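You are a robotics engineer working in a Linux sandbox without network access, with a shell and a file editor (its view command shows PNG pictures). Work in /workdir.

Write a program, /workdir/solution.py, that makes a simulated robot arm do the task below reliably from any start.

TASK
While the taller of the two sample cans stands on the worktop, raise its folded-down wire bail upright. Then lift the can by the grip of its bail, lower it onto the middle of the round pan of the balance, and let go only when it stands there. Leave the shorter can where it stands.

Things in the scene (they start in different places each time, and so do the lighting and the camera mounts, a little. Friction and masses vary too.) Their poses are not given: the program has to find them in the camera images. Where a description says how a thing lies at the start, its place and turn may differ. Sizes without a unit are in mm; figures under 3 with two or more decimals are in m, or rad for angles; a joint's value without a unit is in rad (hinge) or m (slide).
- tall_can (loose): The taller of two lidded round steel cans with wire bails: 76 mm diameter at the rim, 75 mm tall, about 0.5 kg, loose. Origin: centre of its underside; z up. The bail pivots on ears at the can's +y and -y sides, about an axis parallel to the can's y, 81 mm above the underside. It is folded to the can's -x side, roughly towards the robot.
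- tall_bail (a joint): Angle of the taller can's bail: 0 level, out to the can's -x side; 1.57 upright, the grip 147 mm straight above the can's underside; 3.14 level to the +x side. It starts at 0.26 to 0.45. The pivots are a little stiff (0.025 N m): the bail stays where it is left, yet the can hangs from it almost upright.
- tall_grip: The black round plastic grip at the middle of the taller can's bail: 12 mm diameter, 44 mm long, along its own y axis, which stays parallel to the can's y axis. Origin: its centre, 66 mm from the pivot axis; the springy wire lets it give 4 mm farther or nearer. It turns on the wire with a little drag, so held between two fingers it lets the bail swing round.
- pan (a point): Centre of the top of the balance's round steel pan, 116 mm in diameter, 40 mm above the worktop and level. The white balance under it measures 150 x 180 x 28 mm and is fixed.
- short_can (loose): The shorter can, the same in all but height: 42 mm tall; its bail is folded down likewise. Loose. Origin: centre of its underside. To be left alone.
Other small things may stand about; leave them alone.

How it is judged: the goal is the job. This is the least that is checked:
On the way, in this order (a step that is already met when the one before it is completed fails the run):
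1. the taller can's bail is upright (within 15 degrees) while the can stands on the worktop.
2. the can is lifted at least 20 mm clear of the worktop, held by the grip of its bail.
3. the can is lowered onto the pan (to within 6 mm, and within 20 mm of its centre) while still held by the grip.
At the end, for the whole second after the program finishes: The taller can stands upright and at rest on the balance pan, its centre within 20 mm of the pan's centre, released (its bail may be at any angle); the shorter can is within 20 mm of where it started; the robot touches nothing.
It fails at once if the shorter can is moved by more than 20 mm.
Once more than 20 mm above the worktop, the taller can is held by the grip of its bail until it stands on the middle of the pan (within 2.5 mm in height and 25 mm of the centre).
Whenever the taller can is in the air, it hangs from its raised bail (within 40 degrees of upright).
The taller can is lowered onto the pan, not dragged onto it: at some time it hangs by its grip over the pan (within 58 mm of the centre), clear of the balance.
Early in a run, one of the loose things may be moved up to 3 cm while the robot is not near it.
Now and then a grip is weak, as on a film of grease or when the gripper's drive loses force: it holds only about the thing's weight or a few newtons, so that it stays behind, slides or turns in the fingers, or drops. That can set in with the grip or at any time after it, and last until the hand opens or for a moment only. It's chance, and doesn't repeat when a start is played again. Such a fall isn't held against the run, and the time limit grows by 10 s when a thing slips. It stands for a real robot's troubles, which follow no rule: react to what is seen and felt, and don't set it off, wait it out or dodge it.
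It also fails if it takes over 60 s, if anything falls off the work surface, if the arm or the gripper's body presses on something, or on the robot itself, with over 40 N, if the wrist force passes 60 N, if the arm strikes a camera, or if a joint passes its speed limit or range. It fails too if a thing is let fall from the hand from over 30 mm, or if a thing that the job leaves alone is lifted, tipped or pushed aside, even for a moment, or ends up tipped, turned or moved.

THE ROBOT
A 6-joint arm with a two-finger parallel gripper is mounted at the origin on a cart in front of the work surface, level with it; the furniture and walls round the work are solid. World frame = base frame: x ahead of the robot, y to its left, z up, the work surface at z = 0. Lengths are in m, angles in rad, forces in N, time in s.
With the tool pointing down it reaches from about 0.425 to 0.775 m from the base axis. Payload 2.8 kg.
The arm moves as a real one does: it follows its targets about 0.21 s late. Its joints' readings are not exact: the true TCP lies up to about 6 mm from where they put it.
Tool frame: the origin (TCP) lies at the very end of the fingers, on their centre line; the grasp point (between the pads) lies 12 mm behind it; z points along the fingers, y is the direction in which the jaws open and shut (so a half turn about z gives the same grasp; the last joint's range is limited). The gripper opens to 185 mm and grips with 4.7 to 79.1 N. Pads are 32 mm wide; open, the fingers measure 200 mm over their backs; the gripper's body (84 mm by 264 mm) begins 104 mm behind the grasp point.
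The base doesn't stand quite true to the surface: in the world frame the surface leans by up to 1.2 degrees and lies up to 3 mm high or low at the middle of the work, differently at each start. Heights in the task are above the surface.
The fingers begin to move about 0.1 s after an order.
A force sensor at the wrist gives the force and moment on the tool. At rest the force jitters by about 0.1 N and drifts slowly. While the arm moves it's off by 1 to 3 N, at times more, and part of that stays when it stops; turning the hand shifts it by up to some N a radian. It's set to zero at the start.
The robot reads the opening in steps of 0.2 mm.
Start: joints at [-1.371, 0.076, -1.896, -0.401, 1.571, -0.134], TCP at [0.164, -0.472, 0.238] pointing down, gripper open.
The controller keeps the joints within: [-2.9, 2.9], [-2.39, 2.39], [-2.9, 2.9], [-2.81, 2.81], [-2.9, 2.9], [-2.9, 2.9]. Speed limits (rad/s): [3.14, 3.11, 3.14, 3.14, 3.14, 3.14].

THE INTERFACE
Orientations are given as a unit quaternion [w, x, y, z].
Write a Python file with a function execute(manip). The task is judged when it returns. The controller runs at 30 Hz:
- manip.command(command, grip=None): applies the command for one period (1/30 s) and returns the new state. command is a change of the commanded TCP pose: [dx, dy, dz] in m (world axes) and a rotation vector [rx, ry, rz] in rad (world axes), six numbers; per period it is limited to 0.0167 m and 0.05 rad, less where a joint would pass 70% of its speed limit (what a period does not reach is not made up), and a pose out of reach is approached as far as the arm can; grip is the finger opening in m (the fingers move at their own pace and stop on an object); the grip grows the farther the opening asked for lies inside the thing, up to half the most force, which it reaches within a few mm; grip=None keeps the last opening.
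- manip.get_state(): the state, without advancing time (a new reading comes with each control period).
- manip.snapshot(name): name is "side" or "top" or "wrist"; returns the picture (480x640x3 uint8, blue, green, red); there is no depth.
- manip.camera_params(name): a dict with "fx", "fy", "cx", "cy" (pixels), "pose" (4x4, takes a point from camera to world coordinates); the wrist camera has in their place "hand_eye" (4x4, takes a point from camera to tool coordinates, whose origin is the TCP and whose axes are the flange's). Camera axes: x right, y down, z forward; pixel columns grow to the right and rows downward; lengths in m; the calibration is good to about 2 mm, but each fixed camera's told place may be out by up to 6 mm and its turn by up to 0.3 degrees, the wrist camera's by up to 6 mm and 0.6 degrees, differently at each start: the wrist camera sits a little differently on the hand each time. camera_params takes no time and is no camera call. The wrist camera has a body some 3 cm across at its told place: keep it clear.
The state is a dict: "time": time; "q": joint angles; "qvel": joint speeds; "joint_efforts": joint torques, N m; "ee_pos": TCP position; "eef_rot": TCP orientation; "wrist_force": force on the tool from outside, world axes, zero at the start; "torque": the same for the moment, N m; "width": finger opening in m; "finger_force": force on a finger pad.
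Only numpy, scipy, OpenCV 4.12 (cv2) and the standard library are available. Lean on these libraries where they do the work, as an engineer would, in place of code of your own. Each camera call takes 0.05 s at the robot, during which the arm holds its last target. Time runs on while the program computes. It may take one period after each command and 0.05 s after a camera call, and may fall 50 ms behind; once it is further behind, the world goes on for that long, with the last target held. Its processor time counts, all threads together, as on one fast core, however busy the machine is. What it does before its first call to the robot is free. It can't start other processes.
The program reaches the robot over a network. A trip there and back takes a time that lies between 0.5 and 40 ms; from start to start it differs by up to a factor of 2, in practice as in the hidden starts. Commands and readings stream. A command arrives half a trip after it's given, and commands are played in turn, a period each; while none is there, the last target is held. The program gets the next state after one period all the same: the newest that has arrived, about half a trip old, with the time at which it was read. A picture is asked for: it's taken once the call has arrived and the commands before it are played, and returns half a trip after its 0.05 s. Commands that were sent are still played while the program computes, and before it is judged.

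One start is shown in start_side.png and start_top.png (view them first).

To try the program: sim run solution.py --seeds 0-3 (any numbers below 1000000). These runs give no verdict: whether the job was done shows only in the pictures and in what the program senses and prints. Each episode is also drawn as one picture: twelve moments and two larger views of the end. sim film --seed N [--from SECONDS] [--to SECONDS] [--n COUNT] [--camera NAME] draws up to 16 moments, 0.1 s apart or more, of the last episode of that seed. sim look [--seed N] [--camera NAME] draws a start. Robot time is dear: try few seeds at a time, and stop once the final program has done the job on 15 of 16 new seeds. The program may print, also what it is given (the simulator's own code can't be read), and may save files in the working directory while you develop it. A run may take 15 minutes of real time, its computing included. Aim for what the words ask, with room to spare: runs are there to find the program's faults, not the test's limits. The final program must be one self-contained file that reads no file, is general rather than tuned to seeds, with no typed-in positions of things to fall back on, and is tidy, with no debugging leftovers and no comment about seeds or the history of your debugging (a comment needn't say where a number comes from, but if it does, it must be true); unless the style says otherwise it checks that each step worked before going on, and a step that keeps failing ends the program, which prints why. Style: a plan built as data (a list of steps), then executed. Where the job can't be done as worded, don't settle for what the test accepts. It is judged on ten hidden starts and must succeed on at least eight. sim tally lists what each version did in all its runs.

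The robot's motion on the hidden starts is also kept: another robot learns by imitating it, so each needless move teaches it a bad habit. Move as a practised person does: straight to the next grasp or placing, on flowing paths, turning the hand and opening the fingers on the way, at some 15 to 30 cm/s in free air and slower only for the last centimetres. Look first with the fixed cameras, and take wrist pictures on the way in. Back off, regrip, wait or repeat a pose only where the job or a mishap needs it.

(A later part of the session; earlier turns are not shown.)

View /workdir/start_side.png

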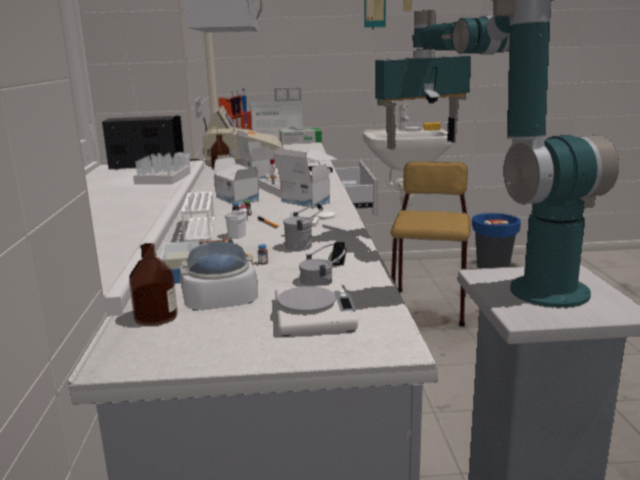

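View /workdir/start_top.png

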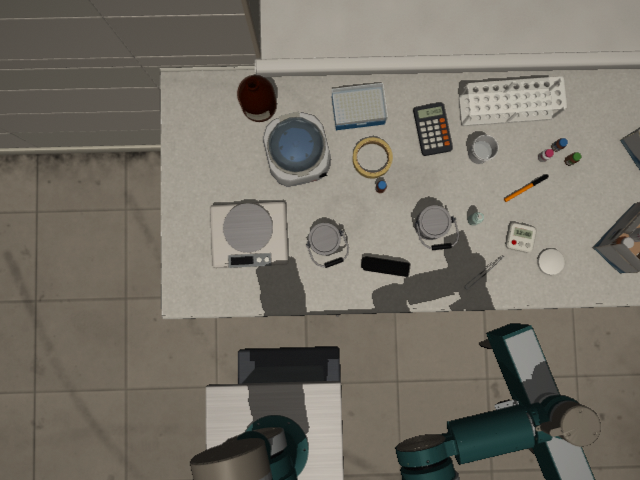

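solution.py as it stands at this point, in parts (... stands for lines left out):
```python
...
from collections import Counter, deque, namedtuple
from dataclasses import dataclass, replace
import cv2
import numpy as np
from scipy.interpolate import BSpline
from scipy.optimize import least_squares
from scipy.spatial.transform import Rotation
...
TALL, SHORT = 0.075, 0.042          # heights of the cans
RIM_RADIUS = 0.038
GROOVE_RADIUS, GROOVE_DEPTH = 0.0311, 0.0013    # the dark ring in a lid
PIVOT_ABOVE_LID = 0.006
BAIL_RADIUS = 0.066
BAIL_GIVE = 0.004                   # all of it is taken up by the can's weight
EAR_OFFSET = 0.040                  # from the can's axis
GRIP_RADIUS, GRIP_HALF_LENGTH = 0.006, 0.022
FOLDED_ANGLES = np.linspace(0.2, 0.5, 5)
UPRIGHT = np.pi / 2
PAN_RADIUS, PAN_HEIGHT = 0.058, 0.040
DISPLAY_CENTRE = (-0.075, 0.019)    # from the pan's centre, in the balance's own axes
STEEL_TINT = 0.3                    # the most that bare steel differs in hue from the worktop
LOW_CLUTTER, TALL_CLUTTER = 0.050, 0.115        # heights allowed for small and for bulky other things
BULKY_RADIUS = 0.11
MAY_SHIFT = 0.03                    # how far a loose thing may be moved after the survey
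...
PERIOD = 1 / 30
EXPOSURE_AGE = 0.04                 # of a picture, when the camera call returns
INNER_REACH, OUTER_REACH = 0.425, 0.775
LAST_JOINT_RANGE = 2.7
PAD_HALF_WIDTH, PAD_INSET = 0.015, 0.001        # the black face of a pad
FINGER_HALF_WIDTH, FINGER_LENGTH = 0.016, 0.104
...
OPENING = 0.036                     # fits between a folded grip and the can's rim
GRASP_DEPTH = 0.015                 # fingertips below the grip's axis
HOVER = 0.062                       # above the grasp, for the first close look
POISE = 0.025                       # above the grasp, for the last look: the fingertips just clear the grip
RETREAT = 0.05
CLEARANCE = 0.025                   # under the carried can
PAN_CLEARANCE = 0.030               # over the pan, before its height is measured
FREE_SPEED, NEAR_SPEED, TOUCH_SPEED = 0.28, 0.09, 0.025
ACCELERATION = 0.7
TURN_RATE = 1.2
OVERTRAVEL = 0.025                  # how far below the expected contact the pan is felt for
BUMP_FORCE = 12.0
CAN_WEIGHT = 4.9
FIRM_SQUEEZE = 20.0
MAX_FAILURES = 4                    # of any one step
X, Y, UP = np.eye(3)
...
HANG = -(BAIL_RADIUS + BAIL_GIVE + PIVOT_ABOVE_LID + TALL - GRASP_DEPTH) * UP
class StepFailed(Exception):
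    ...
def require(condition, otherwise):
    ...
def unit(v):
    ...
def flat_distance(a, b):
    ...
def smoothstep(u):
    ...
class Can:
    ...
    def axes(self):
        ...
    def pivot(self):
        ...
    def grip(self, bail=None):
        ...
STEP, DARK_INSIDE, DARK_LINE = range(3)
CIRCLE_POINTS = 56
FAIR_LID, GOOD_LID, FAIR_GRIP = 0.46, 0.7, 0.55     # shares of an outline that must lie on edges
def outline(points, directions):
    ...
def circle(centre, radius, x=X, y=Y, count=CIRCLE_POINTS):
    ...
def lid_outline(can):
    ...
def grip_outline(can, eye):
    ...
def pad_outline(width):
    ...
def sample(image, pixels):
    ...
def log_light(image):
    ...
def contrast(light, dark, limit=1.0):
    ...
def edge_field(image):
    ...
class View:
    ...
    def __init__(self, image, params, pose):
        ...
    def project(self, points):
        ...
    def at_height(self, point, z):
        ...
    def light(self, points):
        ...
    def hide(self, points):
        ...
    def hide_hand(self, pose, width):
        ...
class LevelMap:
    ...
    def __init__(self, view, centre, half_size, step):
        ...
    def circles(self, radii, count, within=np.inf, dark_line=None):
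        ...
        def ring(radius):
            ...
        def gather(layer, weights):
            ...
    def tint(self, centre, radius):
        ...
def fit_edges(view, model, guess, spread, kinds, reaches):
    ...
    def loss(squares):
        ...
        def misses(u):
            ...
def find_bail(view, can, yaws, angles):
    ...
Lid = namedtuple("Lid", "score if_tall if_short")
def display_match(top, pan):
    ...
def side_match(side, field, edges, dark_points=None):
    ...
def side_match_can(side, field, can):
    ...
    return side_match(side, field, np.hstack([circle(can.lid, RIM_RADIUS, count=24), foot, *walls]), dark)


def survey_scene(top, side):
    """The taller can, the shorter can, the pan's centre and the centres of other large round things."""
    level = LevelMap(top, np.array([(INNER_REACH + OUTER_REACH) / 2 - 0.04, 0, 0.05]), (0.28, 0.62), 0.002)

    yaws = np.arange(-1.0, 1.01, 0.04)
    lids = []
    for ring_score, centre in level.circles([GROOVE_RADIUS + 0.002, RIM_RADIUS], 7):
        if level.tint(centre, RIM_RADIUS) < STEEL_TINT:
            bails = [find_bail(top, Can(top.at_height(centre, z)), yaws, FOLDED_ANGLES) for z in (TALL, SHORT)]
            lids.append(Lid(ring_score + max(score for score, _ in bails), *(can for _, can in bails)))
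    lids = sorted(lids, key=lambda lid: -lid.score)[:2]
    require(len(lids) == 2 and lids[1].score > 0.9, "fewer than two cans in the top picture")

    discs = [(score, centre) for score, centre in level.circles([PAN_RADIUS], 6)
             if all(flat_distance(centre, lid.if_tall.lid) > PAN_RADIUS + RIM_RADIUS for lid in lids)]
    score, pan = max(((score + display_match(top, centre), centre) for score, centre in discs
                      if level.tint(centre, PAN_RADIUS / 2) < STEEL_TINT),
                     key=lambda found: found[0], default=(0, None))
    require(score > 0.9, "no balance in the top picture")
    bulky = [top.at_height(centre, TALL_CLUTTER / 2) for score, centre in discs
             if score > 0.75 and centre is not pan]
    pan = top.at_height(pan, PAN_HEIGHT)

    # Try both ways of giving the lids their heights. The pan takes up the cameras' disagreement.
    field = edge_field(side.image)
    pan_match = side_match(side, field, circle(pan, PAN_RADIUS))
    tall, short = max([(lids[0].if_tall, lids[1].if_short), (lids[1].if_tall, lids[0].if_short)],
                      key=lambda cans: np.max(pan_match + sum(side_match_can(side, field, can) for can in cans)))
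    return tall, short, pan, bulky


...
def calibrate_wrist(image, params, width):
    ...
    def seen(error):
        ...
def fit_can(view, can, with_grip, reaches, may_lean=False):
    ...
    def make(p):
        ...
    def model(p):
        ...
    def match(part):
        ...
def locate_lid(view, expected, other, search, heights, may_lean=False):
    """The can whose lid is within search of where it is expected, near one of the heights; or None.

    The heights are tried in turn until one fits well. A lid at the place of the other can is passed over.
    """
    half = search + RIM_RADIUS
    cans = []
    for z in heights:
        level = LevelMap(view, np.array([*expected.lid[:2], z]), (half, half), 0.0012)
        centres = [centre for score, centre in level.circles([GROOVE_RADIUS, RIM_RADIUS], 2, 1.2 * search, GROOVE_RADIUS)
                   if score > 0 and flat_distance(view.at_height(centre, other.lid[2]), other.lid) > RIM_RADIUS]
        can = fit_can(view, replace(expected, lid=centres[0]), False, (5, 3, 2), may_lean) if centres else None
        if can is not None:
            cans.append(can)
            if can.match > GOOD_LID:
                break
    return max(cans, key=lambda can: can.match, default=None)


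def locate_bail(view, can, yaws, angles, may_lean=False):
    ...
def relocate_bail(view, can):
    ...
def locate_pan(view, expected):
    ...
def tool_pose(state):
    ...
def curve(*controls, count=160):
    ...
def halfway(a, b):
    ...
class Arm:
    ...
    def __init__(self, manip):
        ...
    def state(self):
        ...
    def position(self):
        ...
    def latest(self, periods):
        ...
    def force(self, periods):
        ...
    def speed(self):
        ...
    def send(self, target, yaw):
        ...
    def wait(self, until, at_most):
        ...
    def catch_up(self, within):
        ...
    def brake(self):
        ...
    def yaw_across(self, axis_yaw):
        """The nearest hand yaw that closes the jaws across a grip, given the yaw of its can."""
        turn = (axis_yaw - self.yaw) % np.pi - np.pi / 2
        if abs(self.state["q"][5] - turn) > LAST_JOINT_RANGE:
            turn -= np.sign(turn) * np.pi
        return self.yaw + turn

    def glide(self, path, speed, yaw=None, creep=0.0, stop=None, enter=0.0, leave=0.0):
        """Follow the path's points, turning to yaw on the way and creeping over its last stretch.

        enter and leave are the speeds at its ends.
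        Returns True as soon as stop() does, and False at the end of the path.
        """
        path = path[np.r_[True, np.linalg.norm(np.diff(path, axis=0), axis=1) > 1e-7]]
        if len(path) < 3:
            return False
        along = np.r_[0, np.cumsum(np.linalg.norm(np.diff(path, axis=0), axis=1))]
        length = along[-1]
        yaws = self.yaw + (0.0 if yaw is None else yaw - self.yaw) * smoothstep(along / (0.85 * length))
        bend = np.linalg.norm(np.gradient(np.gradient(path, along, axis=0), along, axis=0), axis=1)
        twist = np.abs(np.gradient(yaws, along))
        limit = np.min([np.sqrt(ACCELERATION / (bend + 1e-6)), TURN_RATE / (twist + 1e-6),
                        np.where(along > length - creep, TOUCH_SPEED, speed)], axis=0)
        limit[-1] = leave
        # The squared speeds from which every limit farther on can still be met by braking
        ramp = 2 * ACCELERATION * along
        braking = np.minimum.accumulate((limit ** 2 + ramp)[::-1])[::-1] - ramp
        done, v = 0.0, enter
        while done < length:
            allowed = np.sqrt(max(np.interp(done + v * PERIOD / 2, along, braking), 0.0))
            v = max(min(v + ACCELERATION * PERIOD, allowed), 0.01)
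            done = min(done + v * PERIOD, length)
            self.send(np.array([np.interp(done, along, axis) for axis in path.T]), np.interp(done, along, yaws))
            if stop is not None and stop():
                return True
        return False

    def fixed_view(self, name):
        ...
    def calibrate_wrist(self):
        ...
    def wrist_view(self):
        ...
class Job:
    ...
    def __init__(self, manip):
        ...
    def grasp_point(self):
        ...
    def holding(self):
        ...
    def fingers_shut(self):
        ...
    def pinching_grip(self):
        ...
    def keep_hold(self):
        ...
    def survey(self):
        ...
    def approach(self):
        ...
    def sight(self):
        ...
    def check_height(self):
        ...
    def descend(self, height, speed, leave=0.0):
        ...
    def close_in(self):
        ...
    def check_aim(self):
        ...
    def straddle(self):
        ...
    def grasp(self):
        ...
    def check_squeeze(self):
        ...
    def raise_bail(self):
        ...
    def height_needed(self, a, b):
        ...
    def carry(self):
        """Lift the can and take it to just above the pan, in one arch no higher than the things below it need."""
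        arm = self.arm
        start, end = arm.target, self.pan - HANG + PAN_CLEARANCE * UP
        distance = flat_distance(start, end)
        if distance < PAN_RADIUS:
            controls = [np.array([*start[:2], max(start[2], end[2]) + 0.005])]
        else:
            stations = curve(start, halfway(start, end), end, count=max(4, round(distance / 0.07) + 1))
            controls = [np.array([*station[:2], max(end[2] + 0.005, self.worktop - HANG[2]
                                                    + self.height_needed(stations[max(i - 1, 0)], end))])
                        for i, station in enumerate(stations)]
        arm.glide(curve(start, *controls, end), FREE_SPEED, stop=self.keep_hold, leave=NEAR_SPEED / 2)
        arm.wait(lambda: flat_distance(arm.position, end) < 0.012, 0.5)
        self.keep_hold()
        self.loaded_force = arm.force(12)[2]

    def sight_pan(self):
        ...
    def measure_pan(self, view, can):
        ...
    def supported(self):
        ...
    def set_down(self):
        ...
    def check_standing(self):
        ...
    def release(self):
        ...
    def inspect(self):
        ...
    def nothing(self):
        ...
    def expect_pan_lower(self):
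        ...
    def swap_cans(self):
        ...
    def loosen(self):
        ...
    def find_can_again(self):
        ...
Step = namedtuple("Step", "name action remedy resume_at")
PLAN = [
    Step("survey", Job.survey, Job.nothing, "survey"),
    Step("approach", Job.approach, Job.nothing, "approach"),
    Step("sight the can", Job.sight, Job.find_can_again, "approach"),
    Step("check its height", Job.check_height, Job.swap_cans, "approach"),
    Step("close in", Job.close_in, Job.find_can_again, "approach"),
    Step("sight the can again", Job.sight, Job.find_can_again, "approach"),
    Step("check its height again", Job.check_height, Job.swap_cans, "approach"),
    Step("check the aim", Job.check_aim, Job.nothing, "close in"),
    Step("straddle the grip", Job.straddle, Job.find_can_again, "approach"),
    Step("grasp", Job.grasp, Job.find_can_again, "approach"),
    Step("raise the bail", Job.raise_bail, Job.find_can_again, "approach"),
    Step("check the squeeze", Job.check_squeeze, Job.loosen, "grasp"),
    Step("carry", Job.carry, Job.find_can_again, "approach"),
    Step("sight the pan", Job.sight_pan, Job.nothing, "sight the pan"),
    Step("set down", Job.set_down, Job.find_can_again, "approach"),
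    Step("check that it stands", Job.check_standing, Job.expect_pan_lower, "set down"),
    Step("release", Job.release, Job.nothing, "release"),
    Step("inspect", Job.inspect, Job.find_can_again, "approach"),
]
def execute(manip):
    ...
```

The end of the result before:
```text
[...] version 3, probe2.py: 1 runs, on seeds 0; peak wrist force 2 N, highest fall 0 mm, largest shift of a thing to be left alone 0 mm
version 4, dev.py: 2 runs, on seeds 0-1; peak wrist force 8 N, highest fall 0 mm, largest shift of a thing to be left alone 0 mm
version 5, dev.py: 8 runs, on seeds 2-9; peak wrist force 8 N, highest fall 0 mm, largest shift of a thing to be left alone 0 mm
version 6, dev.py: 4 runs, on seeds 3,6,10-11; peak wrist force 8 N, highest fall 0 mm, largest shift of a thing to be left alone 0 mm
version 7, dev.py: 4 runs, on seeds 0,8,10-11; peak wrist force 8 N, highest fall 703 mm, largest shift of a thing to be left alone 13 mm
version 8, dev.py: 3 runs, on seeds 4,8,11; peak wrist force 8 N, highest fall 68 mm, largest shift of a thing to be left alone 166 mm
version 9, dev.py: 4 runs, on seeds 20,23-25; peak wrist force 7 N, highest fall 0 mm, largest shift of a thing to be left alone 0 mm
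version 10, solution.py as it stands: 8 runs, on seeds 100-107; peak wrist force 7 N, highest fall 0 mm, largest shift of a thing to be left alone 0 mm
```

```bash
cd /workdir && sed -n 888,940p solution.py
```

```text


Step = namedtuple("Step", "name action remedy resume_at")

PLAN = [
    Step("survey", Job.survey, Job.nothing, "survey"),
    Step("approach", Job.approach, Job.nothing, "approach"),
    Step("sight the can", Job.sight, Job.find_can_again, "approach"),
    Step("check its height", Job.check_height, Job.swap_cans, "approach"),
    Step("close in", Job.close_in, Job.find_can_again, "approach"),
    Step("sight the can again", Job.sight, Job.find_can_again, "approach"),
    Step("check its height again", Job.check_height, Job.swap_cans, "approach"),
    Step("check the aim", Job.check_aim, Job.nothing, "close in"),
    Step("straddle the grip", Job.straddle, Job.find_can_again, "approach"),
    Step("grasp", Job.grasp, Job.find_can_again, "approach"),
    Step("raise the bail", Job.raise_bail, Job.find_can_again, "approach"),
    Step("check the squeeze", Job.check_squeeze, Job.loosen, "grasp"),
    Step("carry", Job.carry, Job.find_can_again, "approach"),
    Step("sight the pan", Job.sight_pan, Job.nothing, "sight the pan"),
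    Step("set down", Job.set_down, Job.find_can_again, "approach"),
    Step("check that it stands", Job.check_standing, Job.expect_pan_lower, "set down"),
    Step("release", Job.release, Job.nothing, "release"),
    Step("inspect", Job.inspect, Job.find_can_again, "approach"),
]


def execute(manip):
    job = Job(manip)
    names = [step.name for step in PLAN]
    failures = Counter()
    index = 0
    while index < len(PLAN):
        step = PLAN[index]
        try:
            step.action(job)
            index += 1
        except StepFailed as failure:
            failures[step.name] += 1
            print(f"'{step.name}' failed: {failure}")
            try:
                require(failures[step.name] < MAX_FAILURES, f"'{step.name}' keeps failing: {failure}")
                step.remedy(job)
            except StepFailed as reason:
                print(f"Giving up: {reason}")
                return
            index = names.index(step.resume_at)
    print("Done: the taller can stands on the pan.")
```

```bash
cd /workdir && ls d | head -80; ls pics | wc -l; cat ts.py | head -40
```

```text
f.png
look_side_0.png
look_side_1.png
look_side_10.png
look_side_100.png
look_side_102.png
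look_side_104.png
look_side_11.png
look_side_14.png
look_side_15.png
look_side_16.png
look_side_17.png
look_side_18.png
look_side_19.png
look_side_2.png
look_side_20.png
look_side_21.png
look_side_22.png
look_side_23.png
look_side_24.png
look_side_25.png
look_side_26.png
look_side_27.png
look_side_28.png
look_side_29.png
look_side_3.png
look_side_30.png
look_side_31.png
look_side_32.png
look_side_33.png
look_side_34.png
look_side_35.png
look_side_36.png
look_side_37.png
look_side_38.png
look_side_39.png
look_side_4.png
look_side_40.png
look_side_41.png
look_side_42.png
look_side_43.png
look_side_44.png
look_side_45.png
look_side_46.png
look_side_47.png
look_side_48.png
look_side_49.png
look_side_5.png
look_side_50.png
look_side_51.png
look_side_52.png
look_side_53.png
look_side_54.png
look_side_55.png
look_side_56.png
look_side_57.png
look_side_58.png
look_side_59.png
look_side_6.png
look_side_7.png
look_side_8.png
look_side_9.png
look_top_0.png
look_top_1.png
look_top_10.png
look_top_100.png
look_top_102.png
look_top_104.png
look_top_11.png
look_top_14.png
look_top_15.png
look_top_16.png
look_top_17.png
look_top_18.png
look_top_19.png
look_top_2.png
look_top_20.png
look_top_21.png
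look_top_22.png
look_top_23.png
69
import pickle,time,sys,numpy as np,cv2,solution as S
d0=pickle.load(open('d/start_0.pkl','rb'));ims=[]
src=open('solution.py').read().replace("    tall, short = max(readings","    print('pan',[round(float(a),2) for a,b in pans],[round(float(level.tint(c,.029)),2) for c in (pan,*bulky)],'lids',[(round(float(a),2),round(float(level.tint(b,.038)),2)) for a,b in lids[:4]],'side',[round(float(r[0]),2) for r in readings],end=' ')\n    tall, short = max(readings").replace("lid[0] > 0.45 and lid[2] > 0.3","True")
exec(src,S.__dict__)
for i in range(60):
    d=pickle.load(open(f'd/start_{i}.pkl','rb')) if i<14 else dict(d0,top=cv2.imread(f'd/look_top_{i}.png'),side=cv2.imread(f'd/look_side_{i}.png'))
    t=time.process_time();top,side=[S.View(d[n],d[n+'_p'],d[n+'_p']['pose']) for n in ('top','side')]
    print(i,end=' ')
    tall,short,pan,b=S.survey_scene(top,side); print(len(b),round(time.process_time()-t,2))
    im=d['top'].copy();pt=lambda v,p:tuple(int(round(c)) for c in v.project(p))
    for c,col in ((tall,(0,0,255)),(short,(255,0,0))):
        cv2.line(im,pt(top,c.lid),pt(top,c.grip()),col,1)
    cv2.circle(im,pt(top,pan),3,(0,200,0),-1)
    if i<14:
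        im2=d['side'].copy();cv2.circle(im2,pt(side,tall.lid),2,(0,0,255),-1);cv2.circle(im2,pt(side,short.lid),2,(255,0,0),-1);im[120:220,150:200]=0;im[120:220,430:530]=im2[200:300,250:350]
        x=S.calibrate_wrist(d['wrist'],d['wrist_p'],d['state']['width'])
    ims.append(im[120:340,150:530])
cv2.imwrite('d/m.png',np.vstack([np.hstack(ims[i:i+6]) for i in range(0,60,6)]))
```

```bash
cd /workdir && cat > az.py <<'E'
import pickle,numpy as np,cv2,solution as S
d0=pickle.load(open('d/start_0.pkl','rb'));R=[]
for i in range(60):
    d=pickle.load(open(f'd/start_{i}.pkl','rb')) if i<14 else dict(d0,top=cv2.imread(f'd/look_top_{i}.png'),side=cv2.imread(f'd/look_side_{i}.png'))
    top,side=[S.View(d[n],d[n+'_p'],d[n+'_p']['pose']) for n in ('top','side')]
    t,s,p,b=S.survey_scene(top,side)
    for c in (t,s):
        g=c.grip();R.append((np.arctan2(g[1],g[0]),c.yaw,np.arctan2(g[1],g[0])-c.yaw+1.43,np.arctan2(p[1],p[0])-c.yaw+1.43))
R=np.array(R);print(R.min(0),R.max(0));print(np.sort(R[:,2])[-8:],np.sort(R[:,3])[-8:])
E
python3 az.py
```

```text
[-8.58238469e-01 -7.60000000e-01 -2.00682403e-04  9.40142141e-01] [0.03764237 0.68       1.98827985 2.51523996]
[1.69146543 1.77094365 1.77612292 1.82570766 1.83792328 1.92779431
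 1.97642777 1.98827985] [2.13454867 2.17674423 2.19523996 2.21605402 2.2577883  2.30642117
 2.30836696 2.51523996]
```

```bash
cd /workdir && cp solution.py s_v10.py && python3 - <<'E'
s=open('solution.py').read()
def rep(a,b):
    global s
    assert s.count(a)==1,a
    s=s.replace(a,b)
rep('''        centres = [centre for score, centre in level.circles([GROOVE_RADIUS, RIM_RADIUS], 2, 1.2 * search, GROOVE_RADIUS)
                   if score > 0''','''        rings = level.circles([GROOVE_RADIUS, RIM_RADIUS], 2, 1.2 * search, GROOVE_RADIUS)
        centres = [centre for score, centre in rings
                   if score > 0''')
rep('''        return self.yaw + turn

''','''        return self.yaw + turn

    def yaw_allowed_at(self, goal):
        """The present hand yaw, or the nearest that leaves the last joint within its range at the goal."""
        last_joint = self.state["q"][5] + np.arctan2(goal[1], goal[0]) - np.arctan2(self.target[1], self.target[0])
        return self.yaw + last_joint - np.clip(last_joint, -LAST_JOINT_RANGE, LAST_JOINT_RANGE)

''')
rep('''        arm.glide(curve(start, *controls, end), FREE_SPEED, stop=self.keep_hold, leave=NEAR_SPEED / 2)
''','''        arm.glide(curve(start, *controls, end), FREE_SPEED, arm.yaw_allowed_at(end),
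                  stop=self.keep_hold, leave=NEAR_SPEED / 2)
''')
rep('''        done, v = 0.0, enter
''','''        slowest = min(0.01, limit[:-1].min())
        done, v = 0.0, enter
''')
rep("v = max(min(v + ACCELERATION * PERIOD, allowed), 0.01)","v = max(min(v + ACCELERATION * PERIOD, allowed), slowest)")
rep("yaws = np.arange(-1.0, 1.01, 0.04)","yaws = np.arange(-1.2, 1.21, 0.04)")
open('solution.py','w').write(s)
E
awk 'length>120' solution.py; python3 az.py; diff s_v10.py solution.py
```

```text
[-8.58238469e-01 -7.60000000e-01 -2.00682403e-04  9.40142141e-01] [0.03764237 0.68       1.98827985 2.51523996]
[1.69146543 1.77094365 1.77612292 1.82570766 1.83792328 1.92779431
 1.97642777 1.98827985] [2.13454867 2.17674423 2.19523996 2.21605402 2.2577883  2.30642117
 2.30836696 2.51523996]
399c399
<     yaws = np.arange(-1.0, 1.01, 0.04)
---
>     yaws = np.arange(-1.2, 1.21, 0.04)
481c481,482
<         centres = [centre for score, centre in level.circles([GROOVE_RADIUS, RIM_RADIUS], 2, 1.2 * search, GROOVE_RADIUS)
---
>         rings = level.circles([GROOVE_RADIUS, RIM_RADIUS], 2, 1.2 * search, GROOVE_RADIUS)
>         centres = [centre for score, centre in rings
593a595,599
>     def yaw_allowed_at(self, goal):
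>         """The present hand yaw, or the nearest that leaves the last joint within its range at the goal."""
>         last_joint = self.state["q"][5] + np.arctan2(goal[1], goal[0]) - np.arctan2(self.target[1], self.target[0])
>         return self.yaw + last_joint - np.clip(last_joint, -LAST_JOINT_RANGE, LAST_JOINT_RANGE)
> 
613a620
>         slowest = min(0.01, limit[:-1].min())
617c624
<             v = max(min(v + ACCELERATION * PERIOD, allowed), 0.01)
---
>             v = max(min(v + ACCELERATION * PERIOD, allowed), slowest)
790c797,798
<         arm.glide(curve(start, *controls, end), FREE_SPEED, stop=self.keep_hold, leave=NEAR_SPEED / 2)
---
>         arm.glide(curve(start, *controls, end), FREE_SPEED, arm.yaw_allowed_at(end),
>                   stop=self.keep_hold, leave=NEAR_SPEED / 2)
```

```bash
cd /workdir && sed -i 's/slowest = min(0.01, limit\[:-1\].min())/slowest = min(0.01, TURN_RATE \/ (twist.max() + 1e-6))/' solution.py && grep -n slowest solution.py && sed -i "1s/.*/CASES={370397:('z',0.055),388260:('d',-1)}/" drop.py && python3 mkdev.py drop.py && sim run dev.py --seeds 0,4 2>&1 | cut -c1-210
```

```text
620:        slowest = min(0.01, TURN_RATE / (twist.max() + 1e-6))
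624:            v = max(min(v + ACCELERATION * PERIOD, allowed), slowest)
seed 0: ran (13.84 s, 0.33 s of it while the program computed)
  peaks (forces smoothed over 0.04 s; joint_speed as a share of its limit): {'wrist_N': 8.19, 'joint_speed': 0.28}
  printed:
     0.00 survey         lid [ 0.5271 -0.0455  0.075 ] yaw 0.040 bail 0.350 lean [0. 0.] pan [0.513 0.148 0.04 ] tcp [ 0.1637 -0.4719  0.2377] F [0. 0. 0.] w 0.1846 ff 0 hang -0.1360
     0.38 approach       lid [ 0.5271 -0.0455  0.075 ] yaw 0.040 bail 0.350 lean [0. 0.] pan [0.513 0.148 0.04 ] tcp [ 0.4577 -0.0691  0.1848] F [1.8 0.2 0. ] w 0.0360 ff 0 hang -0.1360
     2.64 sight          lid [ 0.5237 -0.0418  0.0705] yaw 0.079 bail 0.323 lean [ 0. -0.] pan [0.513 0.148 0.04 ] tcp [ 0.4618 -0.0603  0.1753] F [ 1.9  0.4 -0. ] w 0.0360 ff 0 hang -0.1360
     2.72 check_height   lid [ 0.5237 -0.0418  0.0705] yaw 0.079 bail 0.323 lean [ 0. -0.] pan [0.513 0.148 0.04 ] tcp [ 0.4618 -0.0603  0.1753] F [ 1.9  0.4 -0. ] w 0.0360 ff 0 hang -0.1360
     2.72 close_in       lid [ 0.5237 -0.0418  0.0705] yaw 0.079 bail 0.323 lean [ 0. -0.] pan [0.513 0.148 0.04 ] tcp [ 0.463  -0.0476  0.1214] F [ 1.3 -0.8 -0.5] w 0.0360 ff 0 hang -0.1360
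     3.22 sight          lid [ 0.5233 -0.0417  0.0714] yaw 0.077 bail 0.319 lean [ 0.01 -0.  ] pan [0.513 0.148 0.04 ] tcp [ 0.4623 -0.0474  0.1156] F [ 1.3 -0.8 -0.8] w 0.0360 ff 0 hang -0.1360
     3.38 check_height   lid [ 0.5233 -0.0417  0.0714] yaw 0.077 bail 0.319 lean [ 0.01 -0.  ] pan [0.513 0.148 0.04 ] tcp [ 0.4623 -0.0474  0.1156] F [ 1.3 -0.8 -0.8] w 0.0360 ff 0 hang -0.1360
     3.38 check_aim      lid [ 0.5233 -0.0417  0.0714] yaw 0.077 bail 0.319 lean [ 0.01 -0.  ] pan [0.513 0.148 0.04 ] tcp [ 0.4623 -0.0474  0.1156] F [ 1.3 -0.8 -0.8] w 0.0360 ff 0 hang -0.1360
     3.38 straddle       lid [ 0.523  -0.0417  0.0715] yaw 0.076 bail 0.320 lean [ 0.01 -0.  ] pan [0.513  0.148  0.0365] tcp [ 0.4608 -0.047   0.0901] F [ 1.2 -0.7 -0.3] w 0.0360 ff 0 hang -0.1360
     3.83 grasp          lid [ 0.523  -0.0417  0.0715] yaw 0.076 bail 0.320 lean [ 0.01 -0.  ] pan [0.513  0.148  0.0365] tcp [ 0.4611 -0.0471  0.0844] F [ 1.3 -0.3  0. ] w 0.0113 ff 40 hang -0.1360
     4.16 raise_bail     lid [ 0.5232 -0.0424  0.0733] yaw 0.076 bail 1.573 lean [-0.  0.] pan [0.513  0.148  0.0365] tcp [ 0.5178 -0.0436  0.1288] F [ 1.   0.3 -0.1] w 0.0113 ff 40 hang -0.1360
     5.34 check_squeeze  lid [ 0.5232 -0.0424  0.0733] yaw 0.076 bail 1.573 lean [-0.  0.] pan [0.513  0.148  0.0365] tcp [ 0.5178 -0.0436  0.1288] F [ 1.   0.3 -0.1] w 0.0113 ff 40 hang -0.1360
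     5.34 carry          lid [ 0.524  -0.0297  0.1304] yaw 0.076 bail 1.573 lean [-0.  0.] pan [0.513  0.148  0.0365] tcp [ 0.524  -0.0297  0.1914] F [ 2.1 -1.1  1.6] w 0.0178 ff 0 hang -0.1360
    'carry' failed: the grip slipped out of the fingers
     6.04 find_can_again lid [ 0.5013 -0.0325  0.0721] yaw 0.049 bail 1.729 lean [0.01 0.  ] pan [0.513  0.148  0.0365] tcp [0.5208 0.0022 0.2066] F [ 0.9 -0.1  0. ] w 0.0348 ff 0 hang -0.1360
     6.48 approach       lid [ 0.5013 -0.0325  0.0721] yaw 0.049 bail 1.729 lean [0.01 0.  ] pan [0.513  0.148  0.0365] tcp [ 0.516  -0.0188  0.2036] F [ 1.  -0.6  0.7] w 0.0360 ff 0 hang -0.1360
     6.98 sight          lid [ 0.5013 -0.0328  0.0718] yaw 0.048 bail 1.735 lean [ 0.01 -0.  ] pan [0.513  0.148  0.0365] tcp [ 0.5144 -0.0258  0.2008] F [ 1.  -0.7  0.5] w 0.0360 ff 0 hang -0.1360
     7.07 check_height   lid [ 0.5013 -0.0328  0.0718] yaw 0.048 bail 1.735 lean [ 0.01 -0.  ] pan [0.513  0.148  0.0365] tcp [ 0.5144 -0.0258  0.2008] F [ 1.  -0.7  0.5] w 0.0360 ff 0 hang -0.1360
     7.07 close_in       lid [ 0.5013 -0.0328  0.0718] yaw 0.048 bail 1.735 lean [ 0.01 -0.  ] pan [0.513  0.148  0.0365] tcp [ 0.5123 -0.0334  0.1662] F [ 1.3  0.1 -0.2] w 0.0360 ff 0 hang -0.1360
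     7.50 sight          lid [ 0.5011 -0.032   0.072 ] yaw 0.052 bail 1.735 lean [0.01 0.  ] pan [0.513  0.148  0.0365] tcp [ 0.5115 -0.0334  0.1594] F [ 1.3 -0.3 -0.4] w 0.0360 ff 0 hang -0.1360
     7.58 check_height   lid [ 0.5011 -0.032   0.072 ] yaw 0.052 bail 1.735 lean [0.01 0.  ] pan [0.513  0.148  0.0365] tcp [ 0.5115 -0.0334  0.1594] F [ 1.3 -0.3 -0.4] w 0.0360 ff 0 hang -0.1360
     7.58 check_aim      lid [ 0.5011 -0.032   0.072 ] yaw 0.052 bail 1.735 lean [0.01 0.  ] pan [0.513  0.148  0.0365] tcp [ 0.5115 -0.0334  0.1594] F [ 1.3 -0.3 -0.4] w 0.0360 ff 0 hang -0.1360
     7.58 straddle       lid [ 0.5008 -0.0321  0.0722] yaw 0.049 bail 1.736 lean [ 0.01 -0.  ] pan [0.513  0.148  0.0365] tcp [ 0.5115 -0.0334  0.135 ] F [ 1.3 -0.4  0. ] w 0.0360 ff 0 hang -0.1360
     8.08 grasp          lid [ 0.5008 -0.0321  0.0722] yaw 0.049 bail 1.736 lean [ 0.01 -0.  ] pan [0.513  0.148  0.0365] tcp [ 0.512  -0.0335  0.1295] F [ 1.2 -0.5  0.3] w 0.0113 ff 40 hang -0.1360
     8.42 raise_bail     lid [ 0.5005 -0.0314  0.0733] yaw 0.049 bail 1.572 lean [-0. -0.] pan [0.513  0.148  0.0365] tcp [ 0.5058 -0.0324  0.1277] F [ 2.8 -2.6 -0.4] w 0.0113 ff 40 hang -0.1360
     8.76 check_squeeze  lid [ 0.5005 -0.0314  0.0733] yaw 0.049 bail 1.572 lean [-0. -0.] pan [0.513  0.148  0.0365] tcp [ 0.5058 -0.0324  0.1277] F [ 2.8 -2.6 -0.4] w 0.0113 ff 40 hang -0.1360
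     8.76 carry          lid [ 0.5005 -0.0314  0.0733] yaw 0.049 bail 1.572 lean [-0. -0.] pan [0.513  0.148  0.0365] tcp [0.5106 0.1379 0.2047] F [ 1.5  0.8 -6.7] w 0.0113 ff 40 hang -0.1360
    10.32 sight_pan      lid [ 0.5005 -0.0314  0.0733] yaw 0.049 bail 1.572 lean [-0. -0.] pan [0.5052 0.1447 0.0438] tcp [0.5107 0.1423 0.203 ] F [ 1.5  0.6 -6.7] w 0.0113 ff 40 hang -0.1389
    10.41 set_down       lid [0.5061 0.1449 0.1144] yaw 0.049 bail 1.572 lean [-0. -0.] pan [0.5052 0.1447 0.0438] tcp [0.5061 0.1449 0.1744] F [ 1.4  0.1 -0.5] w 0.0113 ff 40 hang -0.1389
    11.61 check_standing lid [0.5061 0.1449 0.1144] yaw 0.049 bail 1.572 lean [-0. -0.] pan [0.5052 0.1447 0.0438] tcp [0.5061 0.1449 0.1744] F [ 1.4  0.1 -0.5] w 0.0113 ff 40 hang -0.1389
    11.61 release        lid [0.5061 0.1449 0.1144] yaw 0.049 bail 1.572 lean [-0. -0.] pan [0.5052 0.1447 0.0438] tcp [0.5058 0.1448 0.2142] F [0.8 0.1 0.4] w 0.0360 ff 0 hang -0.1389
    12.44 inspect        lid [0.5042 0.1472 0.1128] yaw 0.049 bail 1.572 lean [ 0. -0.] pan [0.5052 0.1447 0.0438] tcp [0.5059 0.1448 0.2202] F [0.8 0.2 0.7] w 0.0360 ff 0 hang -0.1389
    Done: the taller can stands on the pan.
    rec 370397
seed 4: ran (11.95 s, 0.19 s of it while the program computed)
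  peaks (forces smoothed over 0.04 s; joint_speed as a share of its limit): {'wrist_N': 6.38, 'joint_speed': 0.33}
  printed:
     0.00 survey         lid [ 0.4881 -0.1435  0.075 ] yaw -0.080 bail 0.500 lean [0. 0.] pan [0.4545 0.015  0.04  ] tcp [ 0.1637 -0.4719  0.2377] F [0. 0. 0.] w 0.1846 ff 0 hang -0.1360
     0.31 approach       lid [ 0.4881 -0.1435  0.075 ] yaw -0.080 bail 0.500 lean [0. 0.] pan [0.4545 0.015  0.04  ] tcp [ 0.4202 -0.1585  0.1952] F [-0.2  1.7  1.2] w 0.0360 ff 0 hang -0.1360
     2.24 sight          lid [ 0.4999 -0.1423  0.0338] yaw -0.046 bail 0.423 lean [0. 0.] pan [0.4545 0.015  0.04  ] tcp [ 0.4263 -0.1492  0.1832] F [-0.2  2.   0.4] w 0.0360 ff 0 hang -0.1360
     2.39 check_height   lid [ 0.4999 -0.1423  0.0338] yaw -0.046 bail 0.423 lean [0. 0.] pan [0.4545 0.015  0.04  ] tcp [ 0.4263 -0.1492  0.1832] F [-0.2  2.   0.4] w 0.0360 ff 0 hang -0.1360
    'check its height' failed: this is the shorter can
     2.39 swap_cans      lid [ 0.4765 -0.2991  0.075 ] yaw 0.200 bail 0.425 lean [0. 0.] pan [0.4545 0.015  0.04  ] tcp [ 0.4263 -0.1492  0.1832] F [-0.2  2.   0.4] w 0.0360 ff 0 hang -0.1360
     2.39 approach       lid [ 0.4765 -0.2991  0.075 ] yaw 0.200 bail 0.425 lean [0. 0.] pan [0.4545 0.015  0.04  ] tcp [ 0.4192 -0.2933  0.183 ] F [ 0.7 -0.7  0.4] w 0.0360 ff 0 hang -0.1360
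     3.49 sight          lid [ 0.5014 -0.3084  0.0693] yaw 0.139 bail 0.367 lean [-0.    0.01] pan [0.4545 0.015  0.04  ] tcp [ 0.4198 -0.3029  0.1759] F [0.6 0.3 0.4] w 0.0360 ff 0 hang -0.1360
     3.58 check_height   lid [ 0.5014 -0.3084  0.0693] yaw 0.139 bail 0.367 lean [-0.    0.01] pan [0.4545 0.015  0.04  ] tcp [ 0.4198 -0.3029  0.1759] F [0.6 0.3 0.4] w 0.0360 ff 0 hang -0.1360
     3.58 close_in       lid [ 0.5014 -0.3084  0.0693] yaw 0.139 bail 0.367 lean [-0.    0.01] pan [0.4545 0.015  0.04  ] tcp [ 0.4374 -0.3189  0.1223] F [-0.1  0.1 -1. ] w 0.0360 ff 0 hang -0.1360
     4.15 sight          lid [ 0.5006 -0.3067  0.0695] yaw 0.130 bail 0.359 lean [0.   0.01] pan [0.4545 0.015  0.04  ] tcp [ 0.4388 -0.3188  0.1152] F [-0.1  0.1 -1. ] w 0.0360 ff 0 hang -0.1360
     4.33 check_height   lid [ 0.5006 -0.3067  0.0695] yaw 0.130 bail 0.359 lean [0.   0.01] pan [0.4545 0.015  0.04  ] tcp [ 0.4388 -0.3188  0.1152] F [-0.1  0.1 -1. ] w 0.0360 ff 0 hang -0.1360
     4.33 check_aim      lid [ 0.5006 -0.3067  0.0695] yaw 0.130 bail 0.359 lean [0.   0.01] pan [0.4545 0.015  0.04  ] tcp [ 0.4388 -0.3188  0.1152] F [-0.1  0.1 -1. ] w 0.0360 ff 0 hang -0.1360
     4.33 straddle       lid [ 0.5004 -0.3069  0.0696] yaw 0.132 bail 0.361 lean [0.   0.01] pan [0.4545 0.015  0.0346] tcp [ 0.4394 -0.3152  0.0909] F [0.4 0.3 0.1] w 0.0360 ff 0 hang -0.1360
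     4.79 grasp          lid [ 0.5004 -0.3069  0.0696] yaw 0.132 bail 0.361 lean [0.   0.01] pan [0.4545 0.015  0.0346] tcp [ 0.4398 -0.3153  0.0855] F [-0.2  0.8 -0.1] w 0.0113 ff 40 hang -0.1360
     5.12 raise_bail     lid [ 0.5026 -0.3075  0.0708] yaw 0.132 bail 1.562 lean [-0.  0.] pan [0.4545 0.015  0.0346] tcp [ 0.4963 -0.3083  0.1272] F [-0.9  0.3 -0.2] w 0.0113 ff 40 hang -0.1360
     6.28 check_squeeze  lid [ 0.5026 -0.3075  0.0708] yaw 0.132 bail 1.562 lean [-0.  0.] pan [0.4545 0.015  0.0346] tcp [ 0.4963 -0.3083  0.1272] F [-0.9  0.3 -0.2] w 0.0113 ff 40 hang -0.1360
     6.28 carry          lid [ 0.5026 -0.3075  0.0708] yaw 0.132 bail 1.562 lean [-0.  0.] pan [0.4545 0.015  0.0346] tcp [0.4565 0.0054 0.228 ] F [-1.5  1.6 -3.4] w 0.0113 ff 40 hang -0.1360
     8.52 sight_pan      lid [ 0.5026 -0.3075  0.0708] yaw 0.132 bail 1.562 lean [-0.  0.] pan [0.459  0.0119 0.0355] tcp [0.455  0.0105 0.2176] F [-1.2  1.2 -4.4] w 0.0113 ff 40 hang -0.1360
     8.61 set_down       lid [0.4592 0.0116 0.1104] yaw 0.132 bail 1.562 lean [-0.  0.] pan [0.459  0.0119 0.0355] tcp [0.4592 0.0116 0.1674] F [ 0.2  1.  -0. ] w 0.0113 ff 40 hang -0.1360
     9.71 check_standing lid [0.4592 0.0116 0.1104] yaw 0.132 bail 1.562 lean [-0.  0.] pan [0.459  0.0119 0.0355] tcp [0.4592 0.0116 0.1674] F [ 0.2  1.  -0. ] w 0.0113 ff 40 hang -0.1360
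     9.71 release        lid [0.4592 0.0116 0.1104] yaw 0.132 bail 1.562 lean [-0.  0.] pan [0.459  0.0119 0.0355] tcp [0.4597 0.0114 0.2072] F [-0.6  0.3 -0.3] w 0.0360 ff 0 hang -0.1360
    10.54 inspect        lid [0.458  0.0119 0.11  ] yaw 0.132 bail 1.562 lean [-0.  0.] pan [0.459  0.0119 0.0355] tcp [0.4598 0.0114 0.214 ] F [-0.7  0.3  0.3] w 0.0360 ff 0 hang -0.1360
    Done: the taller can stands on the pan.
    rec 388260
seed 0 drawn, picture: /workdir/pics/film_50_0.png
seed 4 drawn, picture: /workdir/pics/film_50_4.png
2 run
```

View /workdir/pics/film_50_0.png

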